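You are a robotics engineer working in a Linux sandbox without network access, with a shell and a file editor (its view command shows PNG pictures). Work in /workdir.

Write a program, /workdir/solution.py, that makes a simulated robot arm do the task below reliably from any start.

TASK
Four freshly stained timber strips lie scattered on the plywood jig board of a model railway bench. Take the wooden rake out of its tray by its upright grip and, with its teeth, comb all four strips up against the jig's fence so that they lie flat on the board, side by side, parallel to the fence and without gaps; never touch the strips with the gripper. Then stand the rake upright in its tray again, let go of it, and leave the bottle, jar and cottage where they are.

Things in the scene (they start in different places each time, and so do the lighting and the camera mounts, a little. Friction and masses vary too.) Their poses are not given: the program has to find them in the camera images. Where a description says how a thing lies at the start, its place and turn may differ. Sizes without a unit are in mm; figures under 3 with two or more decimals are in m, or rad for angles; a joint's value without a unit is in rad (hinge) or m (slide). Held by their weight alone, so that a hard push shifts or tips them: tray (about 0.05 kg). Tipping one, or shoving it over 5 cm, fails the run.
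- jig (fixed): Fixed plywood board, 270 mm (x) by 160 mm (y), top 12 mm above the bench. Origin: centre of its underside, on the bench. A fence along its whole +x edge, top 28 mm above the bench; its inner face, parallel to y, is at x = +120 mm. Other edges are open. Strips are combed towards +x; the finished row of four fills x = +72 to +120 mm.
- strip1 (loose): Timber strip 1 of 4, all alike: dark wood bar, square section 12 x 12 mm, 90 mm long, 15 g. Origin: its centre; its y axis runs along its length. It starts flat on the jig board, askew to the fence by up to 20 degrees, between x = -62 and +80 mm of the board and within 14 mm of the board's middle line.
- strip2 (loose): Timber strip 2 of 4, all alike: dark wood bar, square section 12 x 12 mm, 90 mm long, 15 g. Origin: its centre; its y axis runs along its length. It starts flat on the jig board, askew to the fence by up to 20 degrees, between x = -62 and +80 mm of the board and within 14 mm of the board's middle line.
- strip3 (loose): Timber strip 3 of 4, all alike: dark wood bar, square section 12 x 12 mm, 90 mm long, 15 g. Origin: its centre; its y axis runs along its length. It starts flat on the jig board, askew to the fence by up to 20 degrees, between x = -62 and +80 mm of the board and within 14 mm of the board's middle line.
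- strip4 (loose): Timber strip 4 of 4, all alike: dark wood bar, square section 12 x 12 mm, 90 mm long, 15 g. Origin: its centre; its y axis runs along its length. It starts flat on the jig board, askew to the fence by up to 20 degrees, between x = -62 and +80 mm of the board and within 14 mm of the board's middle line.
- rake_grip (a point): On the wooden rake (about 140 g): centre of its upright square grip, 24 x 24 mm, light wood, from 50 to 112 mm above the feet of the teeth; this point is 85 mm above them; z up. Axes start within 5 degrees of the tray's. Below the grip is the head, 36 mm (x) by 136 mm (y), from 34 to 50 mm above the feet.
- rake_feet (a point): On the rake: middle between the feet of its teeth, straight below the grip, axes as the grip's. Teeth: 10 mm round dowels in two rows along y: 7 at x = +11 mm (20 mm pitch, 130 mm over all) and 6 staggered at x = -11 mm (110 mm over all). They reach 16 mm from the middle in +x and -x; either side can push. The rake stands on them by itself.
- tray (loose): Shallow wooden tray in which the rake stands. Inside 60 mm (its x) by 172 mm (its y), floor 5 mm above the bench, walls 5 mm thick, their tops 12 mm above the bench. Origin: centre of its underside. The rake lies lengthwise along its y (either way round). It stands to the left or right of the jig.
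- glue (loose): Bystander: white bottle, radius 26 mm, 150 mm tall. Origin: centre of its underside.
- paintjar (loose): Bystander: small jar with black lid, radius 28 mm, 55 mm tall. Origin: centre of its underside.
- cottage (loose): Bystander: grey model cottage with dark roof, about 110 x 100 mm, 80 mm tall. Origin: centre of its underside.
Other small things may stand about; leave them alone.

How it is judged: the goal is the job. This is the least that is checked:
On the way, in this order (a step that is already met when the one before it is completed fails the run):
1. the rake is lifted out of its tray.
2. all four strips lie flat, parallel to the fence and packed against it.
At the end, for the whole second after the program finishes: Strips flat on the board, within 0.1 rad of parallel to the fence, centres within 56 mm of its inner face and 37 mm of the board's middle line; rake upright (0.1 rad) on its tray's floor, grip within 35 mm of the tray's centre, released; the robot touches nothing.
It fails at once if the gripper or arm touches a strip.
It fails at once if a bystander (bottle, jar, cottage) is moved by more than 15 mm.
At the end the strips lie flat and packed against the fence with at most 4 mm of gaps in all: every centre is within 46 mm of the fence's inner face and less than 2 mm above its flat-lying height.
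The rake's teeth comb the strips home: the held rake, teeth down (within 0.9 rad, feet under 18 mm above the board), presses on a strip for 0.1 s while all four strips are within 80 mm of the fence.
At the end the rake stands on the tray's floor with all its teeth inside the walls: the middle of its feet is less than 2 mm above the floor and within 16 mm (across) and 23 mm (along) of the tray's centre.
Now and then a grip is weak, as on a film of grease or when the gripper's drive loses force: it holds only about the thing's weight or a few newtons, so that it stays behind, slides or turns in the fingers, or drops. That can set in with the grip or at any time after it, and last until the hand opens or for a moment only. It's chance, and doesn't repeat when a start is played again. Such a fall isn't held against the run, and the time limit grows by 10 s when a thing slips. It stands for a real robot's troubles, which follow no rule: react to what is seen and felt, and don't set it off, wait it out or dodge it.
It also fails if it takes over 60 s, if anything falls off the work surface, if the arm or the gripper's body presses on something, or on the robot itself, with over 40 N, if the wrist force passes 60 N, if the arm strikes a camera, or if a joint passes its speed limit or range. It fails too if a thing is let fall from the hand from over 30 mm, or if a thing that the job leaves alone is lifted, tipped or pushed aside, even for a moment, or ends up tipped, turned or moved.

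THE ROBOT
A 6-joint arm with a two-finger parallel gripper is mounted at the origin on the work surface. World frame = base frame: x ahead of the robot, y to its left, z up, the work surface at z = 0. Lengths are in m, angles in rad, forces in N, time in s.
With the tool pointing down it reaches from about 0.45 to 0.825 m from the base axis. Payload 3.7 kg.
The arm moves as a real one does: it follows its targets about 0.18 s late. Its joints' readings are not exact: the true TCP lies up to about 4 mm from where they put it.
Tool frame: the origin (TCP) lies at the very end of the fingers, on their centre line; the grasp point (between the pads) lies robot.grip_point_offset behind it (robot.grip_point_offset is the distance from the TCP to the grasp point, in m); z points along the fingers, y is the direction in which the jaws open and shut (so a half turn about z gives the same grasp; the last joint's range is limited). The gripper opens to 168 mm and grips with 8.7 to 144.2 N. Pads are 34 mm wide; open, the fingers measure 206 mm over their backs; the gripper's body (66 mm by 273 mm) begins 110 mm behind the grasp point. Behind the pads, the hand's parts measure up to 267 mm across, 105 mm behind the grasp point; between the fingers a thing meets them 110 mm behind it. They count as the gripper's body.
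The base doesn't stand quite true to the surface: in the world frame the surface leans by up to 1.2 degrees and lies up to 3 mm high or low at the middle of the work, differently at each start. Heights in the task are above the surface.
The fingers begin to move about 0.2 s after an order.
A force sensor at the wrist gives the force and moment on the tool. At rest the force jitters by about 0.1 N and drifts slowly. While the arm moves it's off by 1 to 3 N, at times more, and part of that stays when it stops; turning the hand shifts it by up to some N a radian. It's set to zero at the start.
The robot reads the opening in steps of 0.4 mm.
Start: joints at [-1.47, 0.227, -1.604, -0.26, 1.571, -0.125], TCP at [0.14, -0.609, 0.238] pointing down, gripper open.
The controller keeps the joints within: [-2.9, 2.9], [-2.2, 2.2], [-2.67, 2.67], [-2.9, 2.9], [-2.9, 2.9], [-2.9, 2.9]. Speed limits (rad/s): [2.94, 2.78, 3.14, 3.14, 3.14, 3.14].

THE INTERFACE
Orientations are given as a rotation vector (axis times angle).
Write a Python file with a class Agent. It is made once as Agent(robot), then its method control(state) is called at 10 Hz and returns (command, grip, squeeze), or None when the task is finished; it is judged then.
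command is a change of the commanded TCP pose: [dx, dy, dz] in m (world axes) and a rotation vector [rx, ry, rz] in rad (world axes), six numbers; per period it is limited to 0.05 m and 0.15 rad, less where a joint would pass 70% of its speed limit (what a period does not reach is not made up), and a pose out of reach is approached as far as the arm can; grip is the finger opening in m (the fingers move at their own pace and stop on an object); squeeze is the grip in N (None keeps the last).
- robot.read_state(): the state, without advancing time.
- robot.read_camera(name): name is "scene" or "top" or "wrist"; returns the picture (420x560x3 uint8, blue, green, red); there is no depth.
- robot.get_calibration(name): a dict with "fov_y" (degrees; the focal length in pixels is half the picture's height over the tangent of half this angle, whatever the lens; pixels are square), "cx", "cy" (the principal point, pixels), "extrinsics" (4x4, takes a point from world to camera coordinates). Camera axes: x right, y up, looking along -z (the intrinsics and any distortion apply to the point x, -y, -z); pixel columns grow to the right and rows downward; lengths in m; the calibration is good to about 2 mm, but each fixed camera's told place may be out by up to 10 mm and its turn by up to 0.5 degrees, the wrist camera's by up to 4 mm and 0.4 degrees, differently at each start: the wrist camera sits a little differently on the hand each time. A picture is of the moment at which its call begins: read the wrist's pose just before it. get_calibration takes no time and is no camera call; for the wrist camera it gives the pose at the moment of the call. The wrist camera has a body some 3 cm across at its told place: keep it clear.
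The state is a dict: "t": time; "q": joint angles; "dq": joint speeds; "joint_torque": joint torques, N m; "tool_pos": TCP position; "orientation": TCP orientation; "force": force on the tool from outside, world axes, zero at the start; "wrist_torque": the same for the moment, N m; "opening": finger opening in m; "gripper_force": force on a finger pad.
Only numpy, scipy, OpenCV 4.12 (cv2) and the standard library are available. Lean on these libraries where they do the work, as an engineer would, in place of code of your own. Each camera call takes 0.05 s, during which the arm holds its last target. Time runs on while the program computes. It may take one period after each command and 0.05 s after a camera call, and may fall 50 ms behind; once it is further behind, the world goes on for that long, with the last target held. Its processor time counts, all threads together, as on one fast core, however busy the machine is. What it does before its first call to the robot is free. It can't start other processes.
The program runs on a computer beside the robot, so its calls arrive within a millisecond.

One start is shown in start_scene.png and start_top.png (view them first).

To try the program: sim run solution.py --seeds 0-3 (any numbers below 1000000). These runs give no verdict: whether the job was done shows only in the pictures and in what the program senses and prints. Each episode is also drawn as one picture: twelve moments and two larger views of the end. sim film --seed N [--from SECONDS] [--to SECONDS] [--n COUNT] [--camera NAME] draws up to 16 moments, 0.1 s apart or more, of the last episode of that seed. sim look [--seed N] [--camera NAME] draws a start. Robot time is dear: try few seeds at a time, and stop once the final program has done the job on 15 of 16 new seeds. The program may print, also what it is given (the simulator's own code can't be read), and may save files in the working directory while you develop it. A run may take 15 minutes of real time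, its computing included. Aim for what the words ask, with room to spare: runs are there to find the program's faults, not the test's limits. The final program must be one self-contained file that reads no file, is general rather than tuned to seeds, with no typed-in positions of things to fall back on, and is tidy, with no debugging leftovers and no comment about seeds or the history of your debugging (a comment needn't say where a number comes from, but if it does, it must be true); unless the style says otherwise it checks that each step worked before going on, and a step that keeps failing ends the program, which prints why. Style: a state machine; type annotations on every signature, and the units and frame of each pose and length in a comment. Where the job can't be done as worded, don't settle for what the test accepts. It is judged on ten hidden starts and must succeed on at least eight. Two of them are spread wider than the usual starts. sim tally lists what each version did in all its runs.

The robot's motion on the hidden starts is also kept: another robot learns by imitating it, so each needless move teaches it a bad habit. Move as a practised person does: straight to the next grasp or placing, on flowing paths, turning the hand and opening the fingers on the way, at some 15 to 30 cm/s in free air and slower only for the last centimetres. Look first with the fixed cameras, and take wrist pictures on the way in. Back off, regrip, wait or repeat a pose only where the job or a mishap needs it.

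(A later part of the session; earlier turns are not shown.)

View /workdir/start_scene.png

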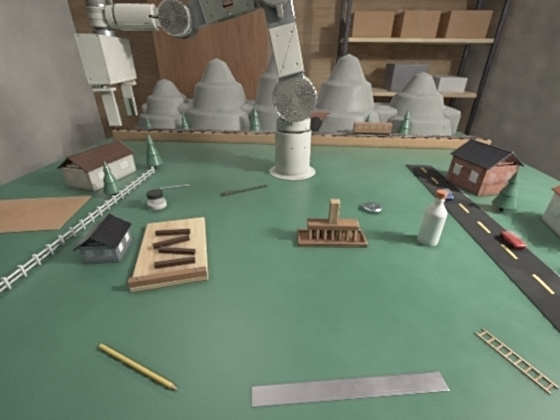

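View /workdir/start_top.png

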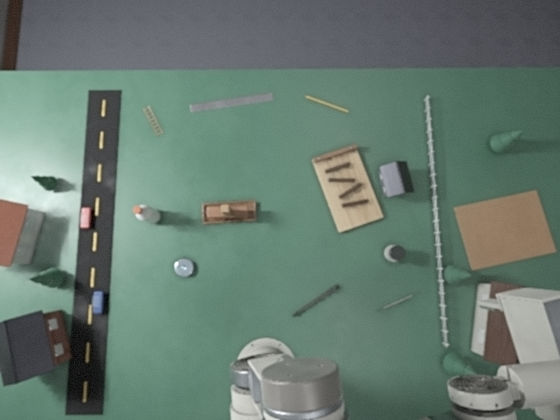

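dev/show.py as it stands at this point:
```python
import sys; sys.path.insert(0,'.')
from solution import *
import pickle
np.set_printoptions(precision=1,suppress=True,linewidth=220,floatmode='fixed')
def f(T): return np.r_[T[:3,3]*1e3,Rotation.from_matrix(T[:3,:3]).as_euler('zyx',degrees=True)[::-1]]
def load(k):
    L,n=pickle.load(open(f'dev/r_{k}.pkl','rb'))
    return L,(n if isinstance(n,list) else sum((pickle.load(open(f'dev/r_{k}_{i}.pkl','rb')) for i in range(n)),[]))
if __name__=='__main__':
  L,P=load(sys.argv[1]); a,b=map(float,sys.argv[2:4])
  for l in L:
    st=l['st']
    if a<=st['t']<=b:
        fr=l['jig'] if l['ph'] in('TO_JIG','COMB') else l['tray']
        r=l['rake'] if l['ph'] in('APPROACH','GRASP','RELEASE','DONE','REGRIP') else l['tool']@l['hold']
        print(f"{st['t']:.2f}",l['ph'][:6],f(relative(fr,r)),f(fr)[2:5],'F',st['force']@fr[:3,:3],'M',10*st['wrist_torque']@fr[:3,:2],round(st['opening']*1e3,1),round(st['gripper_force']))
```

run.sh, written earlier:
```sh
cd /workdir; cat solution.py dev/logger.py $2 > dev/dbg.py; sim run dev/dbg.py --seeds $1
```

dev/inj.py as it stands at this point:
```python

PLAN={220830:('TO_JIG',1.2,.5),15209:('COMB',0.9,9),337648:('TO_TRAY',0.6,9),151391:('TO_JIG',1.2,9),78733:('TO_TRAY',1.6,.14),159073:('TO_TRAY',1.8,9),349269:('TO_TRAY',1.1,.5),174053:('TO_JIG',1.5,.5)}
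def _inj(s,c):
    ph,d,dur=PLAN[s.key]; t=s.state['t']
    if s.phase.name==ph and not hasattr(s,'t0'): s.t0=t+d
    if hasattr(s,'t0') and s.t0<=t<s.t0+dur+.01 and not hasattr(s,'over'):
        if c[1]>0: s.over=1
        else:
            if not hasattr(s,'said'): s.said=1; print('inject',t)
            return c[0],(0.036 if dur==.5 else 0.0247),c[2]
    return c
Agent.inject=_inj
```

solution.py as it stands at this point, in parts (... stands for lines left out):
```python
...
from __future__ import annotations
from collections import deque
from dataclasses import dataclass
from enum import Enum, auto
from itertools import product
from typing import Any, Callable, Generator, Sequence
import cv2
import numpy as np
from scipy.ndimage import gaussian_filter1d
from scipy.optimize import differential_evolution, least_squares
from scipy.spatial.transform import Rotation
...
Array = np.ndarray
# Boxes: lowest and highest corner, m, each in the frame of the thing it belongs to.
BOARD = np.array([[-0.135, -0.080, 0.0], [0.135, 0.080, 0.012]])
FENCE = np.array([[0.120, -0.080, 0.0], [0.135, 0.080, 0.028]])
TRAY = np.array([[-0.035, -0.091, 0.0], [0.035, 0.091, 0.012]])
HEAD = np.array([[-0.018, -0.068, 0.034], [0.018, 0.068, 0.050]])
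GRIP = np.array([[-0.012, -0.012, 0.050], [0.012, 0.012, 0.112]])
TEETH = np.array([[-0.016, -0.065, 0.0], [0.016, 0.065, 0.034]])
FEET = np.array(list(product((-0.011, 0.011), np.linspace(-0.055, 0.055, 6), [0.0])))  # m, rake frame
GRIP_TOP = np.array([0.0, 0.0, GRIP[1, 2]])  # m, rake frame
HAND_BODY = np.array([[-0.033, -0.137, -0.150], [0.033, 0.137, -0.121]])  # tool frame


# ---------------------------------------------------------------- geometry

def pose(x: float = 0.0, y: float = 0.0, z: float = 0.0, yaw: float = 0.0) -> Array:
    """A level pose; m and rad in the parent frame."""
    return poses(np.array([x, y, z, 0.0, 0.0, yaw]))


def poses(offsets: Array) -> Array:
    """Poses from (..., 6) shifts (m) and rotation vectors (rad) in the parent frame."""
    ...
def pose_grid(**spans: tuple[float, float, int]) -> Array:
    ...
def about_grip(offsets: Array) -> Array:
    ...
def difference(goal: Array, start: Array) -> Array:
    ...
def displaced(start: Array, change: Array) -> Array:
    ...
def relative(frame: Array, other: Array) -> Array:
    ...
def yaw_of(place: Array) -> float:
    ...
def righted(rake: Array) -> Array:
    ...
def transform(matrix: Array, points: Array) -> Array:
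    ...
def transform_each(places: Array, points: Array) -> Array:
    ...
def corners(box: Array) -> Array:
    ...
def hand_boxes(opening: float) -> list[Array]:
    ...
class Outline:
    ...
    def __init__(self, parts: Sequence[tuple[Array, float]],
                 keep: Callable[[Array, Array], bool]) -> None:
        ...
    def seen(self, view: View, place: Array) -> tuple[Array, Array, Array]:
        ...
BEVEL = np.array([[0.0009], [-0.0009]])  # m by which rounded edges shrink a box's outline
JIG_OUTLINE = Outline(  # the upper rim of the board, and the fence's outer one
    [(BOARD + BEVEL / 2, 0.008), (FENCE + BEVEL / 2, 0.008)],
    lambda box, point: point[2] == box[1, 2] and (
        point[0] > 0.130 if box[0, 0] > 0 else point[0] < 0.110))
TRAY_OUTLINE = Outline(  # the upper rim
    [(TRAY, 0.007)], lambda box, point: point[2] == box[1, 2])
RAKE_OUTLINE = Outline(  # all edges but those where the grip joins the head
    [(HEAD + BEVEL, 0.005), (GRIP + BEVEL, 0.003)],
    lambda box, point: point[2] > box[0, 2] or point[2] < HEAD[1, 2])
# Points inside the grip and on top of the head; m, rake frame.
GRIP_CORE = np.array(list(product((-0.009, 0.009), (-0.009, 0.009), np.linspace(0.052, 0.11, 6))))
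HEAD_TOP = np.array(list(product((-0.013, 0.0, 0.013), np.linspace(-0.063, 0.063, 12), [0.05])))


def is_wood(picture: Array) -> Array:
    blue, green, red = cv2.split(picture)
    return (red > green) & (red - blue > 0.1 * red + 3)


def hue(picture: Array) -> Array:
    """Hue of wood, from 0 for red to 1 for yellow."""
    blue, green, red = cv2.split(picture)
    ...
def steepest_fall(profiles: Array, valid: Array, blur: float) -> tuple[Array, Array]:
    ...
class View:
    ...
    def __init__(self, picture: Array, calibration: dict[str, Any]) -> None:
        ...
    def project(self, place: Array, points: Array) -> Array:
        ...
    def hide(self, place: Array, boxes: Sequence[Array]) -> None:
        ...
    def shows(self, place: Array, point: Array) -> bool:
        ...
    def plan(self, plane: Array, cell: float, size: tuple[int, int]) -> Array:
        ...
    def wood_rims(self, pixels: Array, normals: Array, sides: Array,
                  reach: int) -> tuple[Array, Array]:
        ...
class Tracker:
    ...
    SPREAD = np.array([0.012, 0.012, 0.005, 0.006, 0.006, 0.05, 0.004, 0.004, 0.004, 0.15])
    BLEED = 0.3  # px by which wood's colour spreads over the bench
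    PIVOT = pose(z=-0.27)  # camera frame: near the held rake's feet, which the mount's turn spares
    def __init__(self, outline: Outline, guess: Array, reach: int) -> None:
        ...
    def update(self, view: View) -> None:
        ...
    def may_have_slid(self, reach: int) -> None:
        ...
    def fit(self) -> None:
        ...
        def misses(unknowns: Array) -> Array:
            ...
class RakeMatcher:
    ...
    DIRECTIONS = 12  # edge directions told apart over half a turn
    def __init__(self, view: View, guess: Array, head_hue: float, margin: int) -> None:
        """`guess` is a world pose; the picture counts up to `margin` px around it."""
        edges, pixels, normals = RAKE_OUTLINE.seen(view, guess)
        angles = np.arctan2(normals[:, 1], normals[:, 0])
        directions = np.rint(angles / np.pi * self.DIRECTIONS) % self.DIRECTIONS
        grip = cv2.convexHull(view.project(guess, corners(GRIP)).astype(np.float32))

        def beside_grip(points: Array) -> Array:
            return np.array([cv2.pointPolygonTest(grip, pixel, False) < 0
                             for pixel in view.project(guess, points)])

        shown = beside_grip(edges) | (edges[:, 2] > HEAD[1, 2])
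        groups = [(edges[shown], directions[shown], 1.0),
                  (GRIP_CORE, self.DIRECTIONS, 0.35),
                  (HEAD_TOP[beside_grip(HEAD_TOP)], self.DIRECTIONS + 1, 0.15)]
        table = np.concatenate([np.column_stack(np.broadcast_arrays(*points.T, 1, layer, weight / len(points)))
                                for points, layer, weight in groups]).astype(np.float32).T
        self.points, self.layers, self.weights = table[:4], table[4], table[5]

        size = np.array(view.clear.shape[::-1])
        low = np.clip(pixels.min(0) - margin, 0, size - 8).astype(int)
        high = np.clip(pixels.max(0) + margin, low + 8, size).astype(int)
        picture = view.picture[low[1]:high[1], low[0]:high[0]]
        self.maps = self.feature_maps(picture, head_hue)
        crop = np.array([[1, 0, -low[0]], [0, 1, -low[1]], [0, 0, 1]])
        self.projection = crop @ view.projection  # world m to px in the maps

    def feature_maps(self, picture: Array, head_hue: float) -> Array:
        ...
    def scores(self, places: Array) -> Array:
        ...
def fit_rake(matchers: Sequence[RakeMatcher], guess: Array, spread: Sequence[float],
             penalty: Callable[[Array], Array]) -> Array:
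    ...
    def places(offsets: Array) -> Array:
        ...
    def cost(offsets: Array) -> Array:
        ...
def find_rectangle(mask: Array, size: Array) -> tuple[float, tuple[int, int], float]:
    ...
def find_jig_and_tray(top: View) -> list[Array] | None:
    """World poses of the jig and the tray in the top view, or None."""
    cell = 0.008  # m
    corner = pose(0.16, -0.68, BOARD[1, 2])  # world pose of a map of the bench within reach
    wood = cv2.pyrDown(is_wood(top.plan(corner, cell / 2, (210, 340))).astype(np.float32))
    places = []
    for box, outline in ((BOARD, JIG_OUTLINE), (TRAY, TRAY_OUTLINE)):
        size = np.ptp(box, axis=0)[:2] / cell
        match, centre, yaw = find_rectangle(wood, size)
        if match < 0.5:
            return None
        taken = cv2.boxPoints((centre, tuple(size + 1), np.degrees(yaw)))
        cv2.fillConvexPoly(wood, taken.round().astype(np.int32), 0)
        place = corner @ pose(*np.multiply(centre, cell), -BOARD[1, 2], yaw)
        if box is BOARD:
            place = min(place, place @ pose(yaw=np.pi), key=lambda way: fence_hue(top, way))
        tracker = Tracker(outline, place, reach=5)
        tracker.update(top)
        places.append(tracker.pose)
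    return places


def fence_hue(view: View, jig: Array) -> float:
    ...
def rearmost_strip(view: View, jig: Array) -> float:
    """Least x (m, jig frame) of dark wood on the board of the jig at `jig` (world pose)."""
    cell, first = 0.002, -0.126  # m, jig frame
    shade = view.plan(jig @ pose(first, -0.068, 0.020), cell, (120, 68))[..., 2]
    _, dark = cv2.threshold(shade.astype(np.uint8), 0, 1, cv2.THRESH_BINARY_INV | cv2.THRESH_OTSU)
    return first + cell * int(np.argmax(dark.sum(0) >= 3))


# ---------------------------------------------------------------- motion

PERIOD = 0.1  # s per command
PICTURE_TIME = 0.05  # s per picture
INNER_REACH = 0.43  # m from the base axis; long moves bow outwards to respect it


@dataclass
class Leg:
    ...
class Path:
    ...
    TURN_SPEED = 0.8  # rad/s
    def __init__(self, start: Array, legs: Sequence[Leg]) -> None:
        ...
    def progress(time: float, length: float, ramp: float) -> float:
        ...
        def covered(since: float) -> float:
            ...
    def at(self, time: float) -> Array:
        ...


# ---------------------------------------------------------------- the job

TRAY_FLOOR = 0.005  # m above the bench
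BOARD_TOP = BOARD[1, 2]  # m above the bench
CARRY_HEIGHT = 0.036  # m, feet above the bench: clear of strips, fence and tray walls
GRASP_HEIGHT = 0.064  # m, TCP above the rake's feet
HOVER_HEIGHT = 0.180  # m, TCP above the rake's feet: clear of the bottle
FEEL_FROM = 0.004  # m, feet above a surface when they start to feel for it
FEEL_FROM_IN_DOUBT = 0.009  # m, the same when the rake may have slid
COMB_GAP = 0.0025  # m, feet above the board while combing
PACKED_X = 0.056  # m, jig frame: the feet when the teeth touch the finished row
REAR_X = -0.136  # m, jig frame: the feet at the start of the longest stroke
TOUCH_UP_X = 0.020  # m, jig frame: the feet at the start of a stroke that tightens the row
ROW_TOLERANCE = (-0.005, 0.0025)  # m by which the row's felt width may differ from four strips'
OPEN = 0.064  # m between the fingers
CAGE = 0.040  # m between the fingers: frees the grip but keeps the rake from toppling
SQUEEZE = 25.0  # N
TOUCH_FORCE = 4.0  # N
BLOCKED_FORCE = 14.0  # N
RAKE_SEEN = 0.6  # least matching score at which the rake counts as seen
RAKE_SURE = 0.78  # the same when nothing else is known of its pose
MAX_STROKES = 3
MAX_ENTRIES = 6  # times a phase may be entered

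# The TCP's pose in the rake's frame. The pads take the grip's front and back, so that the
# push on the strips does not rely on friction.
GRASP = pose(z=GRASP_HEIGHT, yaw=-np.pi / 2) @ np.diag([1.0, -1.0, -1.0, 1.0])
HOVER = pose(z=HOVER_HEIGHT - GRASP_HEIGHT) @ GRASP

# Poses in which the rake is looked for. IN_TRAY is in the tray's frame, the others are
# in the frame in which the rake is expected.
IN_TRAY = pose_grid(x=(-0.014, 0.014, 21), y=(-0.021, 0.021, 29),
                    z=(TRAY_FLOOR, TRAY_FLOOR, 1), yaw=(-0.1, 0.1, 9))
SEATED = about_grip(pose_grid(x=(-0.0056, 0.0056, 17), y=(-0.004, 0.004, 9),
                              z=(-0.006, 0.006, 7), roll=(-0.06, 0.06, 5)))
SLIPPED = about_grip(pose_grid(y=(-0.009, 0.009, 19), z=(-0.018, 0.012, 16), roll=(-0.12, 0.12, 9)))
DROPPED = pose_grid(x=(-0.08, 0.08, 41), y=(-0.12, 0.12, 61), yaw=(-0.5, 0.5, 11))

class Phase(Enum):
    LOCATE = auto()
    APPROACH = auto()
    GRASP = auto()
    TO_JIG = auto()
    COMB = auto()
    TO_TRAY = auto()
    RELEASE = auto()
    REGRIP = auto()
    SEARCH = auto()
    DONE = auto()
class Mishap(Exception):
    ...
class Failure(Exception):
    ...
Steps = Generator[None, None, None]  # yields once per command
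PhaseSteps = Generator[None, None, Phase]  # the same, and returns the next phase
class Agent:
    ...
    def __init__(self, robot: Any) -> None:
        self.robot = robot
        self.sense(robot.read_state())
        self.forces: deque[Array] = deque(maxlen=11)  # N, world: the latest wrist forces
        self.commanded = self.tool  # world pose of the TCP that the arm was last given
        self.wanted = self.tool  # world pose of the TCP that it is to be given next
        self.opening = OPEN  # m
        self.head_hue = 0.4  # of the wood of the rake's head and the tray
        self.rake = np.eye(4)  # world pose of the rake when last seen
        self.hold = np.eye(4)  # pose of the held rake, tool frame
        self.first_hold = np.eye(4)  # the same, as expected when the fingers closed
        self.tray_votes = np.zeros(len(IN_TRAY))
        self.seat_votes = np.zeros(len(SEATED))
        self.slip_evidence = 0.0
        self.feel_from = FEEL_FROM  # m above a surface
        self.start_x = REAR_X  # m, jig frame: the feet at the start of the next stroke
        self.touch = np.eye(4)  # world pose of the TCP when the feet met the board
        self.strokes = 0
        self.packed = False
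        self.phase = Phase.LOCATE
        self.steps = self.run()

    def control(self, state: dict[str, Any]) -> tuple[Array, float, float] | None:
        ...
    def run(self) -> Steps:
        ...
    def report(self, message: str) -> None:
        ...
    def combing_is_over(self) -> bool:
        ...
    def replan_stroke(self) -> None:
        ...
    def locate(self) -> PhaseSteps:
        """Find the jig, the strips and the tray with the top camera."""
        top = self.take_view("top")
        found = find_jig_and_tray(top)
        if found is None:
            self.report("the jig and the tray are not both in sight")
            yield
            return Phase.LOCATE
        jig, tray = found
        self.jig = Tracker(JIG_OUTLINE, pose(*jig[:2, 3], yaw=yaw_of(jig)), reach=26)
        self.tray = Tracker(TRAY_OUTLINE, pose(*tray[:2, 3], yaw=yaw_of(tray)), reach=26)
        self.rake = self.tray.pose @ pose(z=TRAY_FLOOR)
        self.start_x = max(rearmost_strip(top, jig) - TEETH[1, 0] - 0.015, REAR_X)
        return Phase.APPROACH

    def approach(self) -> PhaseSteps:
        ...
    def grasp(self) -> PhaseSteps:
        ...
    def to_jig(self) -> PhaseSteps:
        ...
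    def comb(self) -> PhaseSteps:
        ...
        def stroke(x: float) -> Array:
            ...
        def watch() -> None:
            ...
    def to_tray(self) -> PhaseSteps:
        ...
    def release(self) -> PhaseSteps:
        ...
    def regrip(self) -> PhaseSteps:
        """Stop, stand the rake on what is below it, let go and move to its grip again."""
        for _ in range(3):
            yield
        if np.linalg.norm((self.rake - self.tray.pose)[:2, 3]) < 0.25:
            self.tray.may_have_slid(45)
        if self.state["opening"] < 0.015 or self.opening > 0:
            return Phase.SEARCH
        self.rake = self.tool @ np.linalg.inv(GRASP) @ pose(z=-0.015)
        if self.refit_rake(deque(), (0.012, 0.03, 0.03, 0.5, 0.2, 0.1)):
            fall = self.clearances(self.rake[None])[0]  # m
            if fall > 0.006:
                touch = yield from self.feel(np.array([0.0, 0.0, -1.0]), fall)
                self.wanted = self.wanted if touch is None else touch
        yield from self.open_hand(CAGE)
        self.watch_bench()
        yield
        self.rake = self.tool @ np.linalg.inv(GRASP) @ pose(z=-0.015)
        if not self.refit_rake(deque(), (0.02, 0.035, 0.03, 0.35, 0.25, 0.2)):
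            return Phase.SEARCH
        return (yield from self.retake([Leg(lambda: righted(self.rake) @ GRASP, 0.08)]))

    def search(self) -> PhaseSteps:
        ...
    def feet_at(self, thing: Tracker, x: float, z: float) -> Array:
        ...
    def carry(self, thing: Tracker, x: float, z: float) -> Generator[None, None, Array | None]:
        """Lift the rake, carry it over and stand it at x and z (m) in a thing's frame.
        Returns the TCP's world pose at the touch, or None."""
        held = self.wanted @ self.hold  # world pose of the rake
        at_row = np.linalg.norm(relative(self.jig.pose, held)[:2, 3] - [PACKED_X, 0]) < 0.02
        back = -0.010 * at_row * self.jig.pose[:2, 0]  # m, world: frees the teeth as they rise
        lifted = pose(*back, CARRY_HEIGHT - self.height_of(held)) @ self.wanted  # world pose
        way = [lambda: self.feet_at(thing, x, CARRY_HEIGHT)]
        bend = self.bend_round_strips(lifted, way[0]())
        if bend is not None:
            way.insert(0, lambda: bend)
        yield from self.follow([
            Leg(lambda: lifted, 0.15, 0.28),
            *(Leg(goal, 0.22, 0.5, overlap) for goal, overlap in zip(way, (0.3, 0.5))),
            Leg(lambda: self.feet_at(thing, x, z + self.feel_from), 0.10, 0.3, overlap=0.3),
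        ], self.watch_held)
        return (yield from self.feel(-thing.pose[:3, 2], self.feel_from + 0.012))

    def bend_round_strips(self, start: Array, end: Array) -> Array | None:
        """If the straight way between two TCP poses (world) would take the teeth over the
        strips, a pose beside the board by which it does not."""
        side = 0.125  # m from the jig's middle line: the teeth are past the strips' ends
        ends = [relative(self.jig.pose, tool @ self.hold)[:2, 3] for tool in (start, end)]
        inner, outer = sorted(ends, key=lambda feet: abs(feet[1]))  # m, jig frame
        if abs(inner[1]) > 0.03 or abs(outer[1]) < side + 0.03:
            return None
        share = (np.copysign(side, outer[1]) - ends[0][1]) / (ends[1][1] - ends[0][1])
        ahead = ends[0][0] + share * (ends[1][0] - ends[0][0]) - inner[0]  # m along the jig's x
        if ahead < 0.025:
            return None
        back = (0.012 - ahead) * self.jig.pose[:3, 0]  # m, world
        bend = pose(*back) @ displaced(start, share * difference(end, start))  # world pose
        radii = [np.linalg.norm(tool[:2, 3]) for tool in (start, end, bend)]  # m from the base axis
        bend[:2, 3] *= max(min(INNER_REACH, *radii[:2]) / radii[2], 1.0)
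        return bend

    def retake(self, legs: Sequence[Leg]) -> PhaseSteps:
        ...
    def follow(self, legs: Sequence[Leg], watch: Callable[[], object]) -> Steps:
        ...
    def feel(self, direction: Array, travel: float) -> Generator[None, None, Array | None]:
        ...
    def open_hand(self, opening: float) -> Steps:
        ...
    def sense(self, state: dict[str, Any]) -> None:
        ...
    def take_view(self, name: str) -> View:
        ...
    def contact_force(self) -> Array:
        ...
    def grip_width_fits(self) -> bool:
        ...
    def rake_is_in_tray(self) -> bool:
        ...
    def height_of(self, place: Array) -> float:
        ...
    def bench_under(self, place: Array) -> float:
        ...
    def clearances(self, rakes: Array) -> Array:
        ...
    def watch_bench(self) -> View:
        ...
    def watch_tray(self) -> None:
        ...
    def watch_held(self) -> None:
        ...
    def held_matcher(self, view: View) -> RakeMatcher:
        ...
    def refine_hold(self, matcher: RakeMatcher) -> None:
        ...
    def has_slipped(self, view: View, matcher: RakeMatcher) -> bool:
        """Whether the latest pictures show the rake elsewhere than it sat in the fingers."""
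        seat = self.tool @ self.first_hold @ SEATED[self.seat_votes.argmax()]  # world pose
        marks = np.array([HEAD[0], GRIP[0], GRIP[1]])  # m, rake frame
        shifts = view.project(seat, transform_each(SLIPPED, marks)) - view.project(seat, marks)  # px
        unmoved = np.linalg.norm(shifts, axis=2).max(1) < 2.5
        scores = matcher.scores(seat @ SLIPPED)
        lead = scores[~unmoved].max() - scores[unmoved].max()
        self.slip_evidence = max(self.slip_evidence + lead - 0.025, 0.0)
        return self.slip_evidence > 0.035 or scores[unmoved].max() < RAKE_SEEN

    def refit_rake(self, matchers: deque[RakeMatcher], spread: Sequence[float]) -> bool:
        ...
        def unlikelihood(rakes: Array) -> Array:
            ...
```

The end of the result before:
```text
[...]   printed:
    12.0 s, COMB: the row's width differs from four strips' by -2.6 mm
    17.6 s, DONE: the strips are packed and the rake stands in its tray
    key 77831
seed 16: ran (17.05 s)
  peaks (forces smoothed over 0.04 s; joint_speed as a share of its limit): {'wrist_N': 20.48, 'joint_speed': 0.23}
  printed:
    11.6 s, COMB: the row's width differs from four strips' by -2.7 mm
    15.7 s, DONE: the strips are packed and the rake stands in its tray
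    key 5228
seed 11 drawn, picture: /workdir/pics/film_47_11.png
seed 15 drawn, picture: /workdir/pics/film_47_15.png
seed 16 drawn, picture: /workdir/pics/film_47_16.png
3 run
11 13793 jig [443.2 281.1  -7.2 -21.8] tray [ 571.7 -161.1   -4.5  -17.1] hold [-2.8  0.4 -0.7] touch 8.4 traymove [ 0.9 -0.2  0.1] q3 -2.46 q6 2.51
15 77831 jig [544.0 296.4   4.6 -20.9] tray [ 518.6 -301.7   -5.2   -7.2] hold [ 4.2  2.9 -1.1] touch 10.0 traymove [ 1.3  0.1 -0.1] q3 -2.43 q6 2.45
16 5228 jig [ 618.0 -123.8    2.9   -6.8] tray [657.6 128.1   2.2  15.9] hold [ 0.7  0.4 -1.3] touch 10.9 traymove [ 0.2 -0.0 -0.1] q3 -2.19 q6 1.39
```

```bash
cd /workdir; python3 - <<'E'
s=open('solution.py').read()
def rep(a,b):
    global s
    assert s.count(a)==1,(s.count(a),a); s=s.replace(a,b)
def span(a,b,new):
    global s
    i=s.index(a); j=s.index(b,i) if b else len(s); s=s[:i]+new+s[j:]
rep("FEET = np.array(list(product((-0.011, 0.011), np.linspace(-0.055, 0.055, 6), [0.0])))  # m, rake frame\nGRIP_TOP = np.array([0.0, 0.0, GRIP[1, 2]])  # m, rake frame\n","")
rep("-0.121]])  # tool frame\n","""-0.121]])  # tool frame

# Points of the rake; m, rake frame.
FEET = np.array(list(product((-0.011, 0.011), np.linspace(-0.055, 0.055, 6), [0.0])))
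GRIP_TOP = np.array([0.0, 0.0, GRIP[1, 2]])
""")
span("        table = np.concatenate(","        self.points, self.layers",'''        table = np.hstack([np.broadcast_arrays(*points.T, 1, layer, weight / len(points))
                           for points, layer, weight in groups]).astype(np.float32)
''')
rep("        shifts = view.project(seat, transform_each(SLIPPED, marks)) - view.project(seat, marks)  # px\n        unmoved = np.linalg.norm(shifts, axis=2).max(1) < 2.5","        shifts = view.project(seat, transform_each(SLIPPED, marks)) - view.project(seat, marks)\n        unmoved = np.linalg.norm(shifts, axis=2).max(1) < 2.5  # px")
span("        if self.refit_rake(deque(), (0.012, 0.03,","        yield from self.open_hand(CAGE)",'''        self.refit_rake(deque(), (0.012, 0.03, 0.03, 0.5, 0.2, 0.1))
        fall = self.clearances(self.rake[None])[0]  # m
        if fall > 0.006:
            touch = yield from self.feel(np.array([0.0, 0.0, -1.0]), fall)
            self.wanted = self.wanted if touch is None else touch
''')
s=s.replace("self.tool @ np.linalg.inv(GRASP) @ pose(z=-0.015)","self.tool @ SLID_HOLD")
rep("@ GRASP\n\n# Poses in which","@ GRASP\nSLID_HOLD = relative(GRASP, pose(z=-0.018))  # first guess of a slipped rake's pose, tool frame\n\n# Poses in which")
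rep("GRASP_HEIGHT = ","LIFT_OUT_HEIGHT = 0.058  # m, feet above the bench when taken out of the tray\nOVERPASS_HEIGHT = 0.175  # m, feet above the bench: clear of the tallest bystander\nGRASP_HEIGHT = ")
rep('''

# ---------------------------------------------------------------- motion''','''

def find_bystanders(top: View) -> Array:
    """Points (m, world, at z = 0) on bulky things that are neither bench nor wood."""
    plan = top.plan(BENCH_MAP, MAP_CELL, MAP_SIZE)
    _, green, red = cv2.split(cv2.blur(plan, (3, 3)))
    other = ((green - red < 0.08 * green) & ~is_wood(plan)).astype(np.uint8)
    bulky = cv2.morphologyEx(other, cv2.MORPH_OPEN, np.ones((7, 7)))
    sharp = cv2.dilate(cv2.Canny(plan.astype(np.uint8), 50, 100), np.ones((5, 5)))  # unlike glare
    rows, columns = np.nonzero(bulky & sharp)
    return transform(BENCH_MAP, np.c_[columns, rows, 0 * rows] * MAP_CELL) * [1, 1, 0]


# ---------------------------------------------------------------- motion''')
span("    cell = 0.008  # m\n","    places = []",'''    cell = 2 * MAP_CELL  # m
    wood = cv2.pyrDown(is_wood(top.plan(BENCH_MAP, MAP_CELL, MAP_SIZE)).astype(np.float32))
''')
rep("place = corner @ pose","place = BENCH_MAP @ pose")
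rep("\n\ndef is_wood(",'''
# A map of the bench within the arm's reach.
BENCH_MAP = pose(0.16, -0.68, BOARD[1, 2])  # world pose of its corner
MAP_CELL = 0.004  # m
MAP_SIZE = (210, 340)  # cells along world x and y


def is_wood(''')
rep("        self.rake = self.tray.pose @ pose(z=TRAY_FLOOR)\n        self.start_x","        self.rake = self.tray.pose @ pose(z=TRAY_FLOOR)\n        self.bystanders = find_bystanders(top)\n        self.start_x")
rep("        self.head_hue = 0.4 ","        self.bystanders = np.empty((0, 3))  # m, world: points on them\n        self.head_hue = 0.4 ")
span("        held = self.wanted @ self.hold  #","    def bend_round_strips",'''        from_tray = np.linalg.norm(relative(self.tray.pose, self.wanted)[:2, 3]) < 0.05
        legs = self.carry_legs(thing, x, z, LIFT_OUT_HEIGHT if from_tray else CARRY_HEIGHT,
                               CARRY_HEIGHT)
        if self.meets_bystander(Path(self.wanted, legs)):
            legs = self.carry_legs(thing, x, z, OVERPASS_HEIGHT, OVERPASS_HEIGHT)
        yield from self.follow(legs, self.watch_held)
        return (yield from self.feel(-thing.pose[:3, 2], self.feel_from + 0.012))

    def carry_legs(self, thing: Tracker, x: float, z: float,
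                   first: float, last: float) -> list[Leg]:
        """Legs up, over and down to just above x and z (m) in a thing's frame. On the way
        over, the feet go from `first` to `last` m above the bench."""
        held = self.wanted @ self.hold  # world pose of the rake
        at_row = np.linalg.norm(relative(self.jig.pose, held)[:2, 3] - [PACKED_X, 0]) < 0.02
        back = -0.010 * at_row * self.jig.pose[:2, 0]  # m, world: frees the teeth as they rise
        lifted = pose(*back, first - self.height_of(held)) @ self.wanted  # world pose
        way = [lambda: self.feet_at(thing, x, last)]
        bend = self.bend_round_strips(lifted, way[0]())
        if bend is not None:
            way.insert(0, lambda: bend)
        return [Leg(lambda: lifted, 0.12, 0.28),
                *(Leg(goal, 0.22, 0.5, overlap) for goal, overlap in zip(way, (0.3, 0.5))),
                Leg(lambda: self.feet_at(thing, x, z + self.feel_from), 0.12, 0.3, overlap=0.3)]

    def meets_bystander(self, path: Path) -> bool:
        """Whether the held rake would pass over a bystander, or close by one, on a path."""
        room = HEAD[1, :2] + 0.012  # m, rake frame
        for time in np.arange(0.0, path.duration, PERIOD):
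            points = transform(np.linalg.inv(path.at(time) @ self.hold), self.bystanders)
            if np.all(abs(points[:, :2]) < room, axis=1).any():
                return True
        return False

''')
open('solution.py','w').write(s)
E
cat > dev/t14.py <<'E'
from show import *
KS=[399179,13793,217420,22266,316978,77831,5228,20996,117490,15209,337648,78733,159073,349269,174053,151391,220830,220830]; ims=[]
for k in KS:
  L,P=load(k); v=View(P[0]['im'],P[0]['cal']); B=find_bystanders(v); o=v.plan(BENCH_MAP,MAP_CELL,MAP_SIZE).astype(np.uint8)
  q=((B-BENCH_MAP[:3,3])/MAP_CELL).round().astype(int); o[q[:,1],q[:,0]]=(0,0,255); m=9
  for l in L:
    if l['ph'] in('TO_JIG','COMB','TO_TRAY'):
      r=l['tool']@l['hold']; m=min(m,(abs(transform(np.linalg.inv(r),B)[:,:2])-HEAD[1,:2]).max(1).min()); c=((r-BENCH_MAP)[:2,3]/MAP_CELL).astype(int); cv2.circle(o,tuple(c),1,(255,0,0),-1)
  print(round(m*1e3),end=' '); ims.append(o)
cv2.imwrite('dev/b.png',np.vstack([np.hstack(ims[:9]),np.hstack(ims[9:])]))
E
python3 dev/t14.py
sed -i "s/220830:('TO_JIG',1.2,.5)/220830:('TO_JIG',1.0,.5)/; s/151391:('TO_JIG',1.2,9)/151391:('TO_JIG',1.0,.5)/; s/15209:('COMB',0.9,9)/15209:('TO_JIG',0.0,9)/" dev/inj.py;  sh dev/run.sh 0,1,3 dev/inj.py
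```

View /workdir/dev/b.png

```text
111 44 79 133 42 43 154 99 39 105 99 99 124 105 70 190 120 120 seed 0: ran (14.92 s, 0.38 s of it while the program computed)
  peaks (forces smoothed over 0.04 s; joint_speed as a share of its limit): {'wrist_N': 3.63, 'joint_speed': 0.22}
  printed:
    inject 5.55
    5.8 s, TO_JIG: the rake has slipped in the fingers
    fit 0.25 fit 0.29 fit 0.70 13.4 s, SEARCH: giving up: the rake is not seen standing; it may have toppled
    key 220830
seed 1: ran (28.32 s, 0.42 s of it while the program computed)
  peaks (forces smoothed over 0.04 s; joint_speed as a share of its limit): {'wrist_N': 9.9, 'joint_speed': 0.27}
  printed:
    inject 5.575
    6.0 s, TO_JIG: the rake has slipped in the fingers
    fit 0.81 fit 1.03 fit 1.04 fit 1.03 fit 1.02 fit 1.03 fit 1.03 fit 0.96 9.1 s, TO_JIG: the rake has slipped in the fingers
    fit 0.99 fit 0.99 fit 1.00 fit 0.99 fit 0.99 fit 0.99 fit 1.00 fit 1.00 fit 0.99 fit 0.98 fit 0.97 fit 1.00 fit 0.99 21.6 s, COMB: the row's width differs from four strips' by -2.6 mm
    26.9 s, DONE: the strips are packed and the rake stands in its tray
    key 15209
seed 3: ran (15.41 s, 0.31 s of it while the program computed)
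  peaks (forces smoothed over 0.04 s; joint_speed as a share of its limit): {'wrist_N': 3.9, 'joint_speed': 0.28}
  printed:
    inject 6.0
    6.3 s, TO_JIG: the rake has slipped in the fingers
    fit 0.28 fit 0.62 fit 0.76 13.9 s, SEARCH: giving up: the rake is not seen standing; it may have toppled
    key 151391
seed 0 drawn, picture: /workdir/pics/film_50_0.png
seed 1 drawn, picture: /workdir/pics/film_50_1.png
seed 3 drawn, picture: /workdir/pics/film_50_3.png
3 run
```

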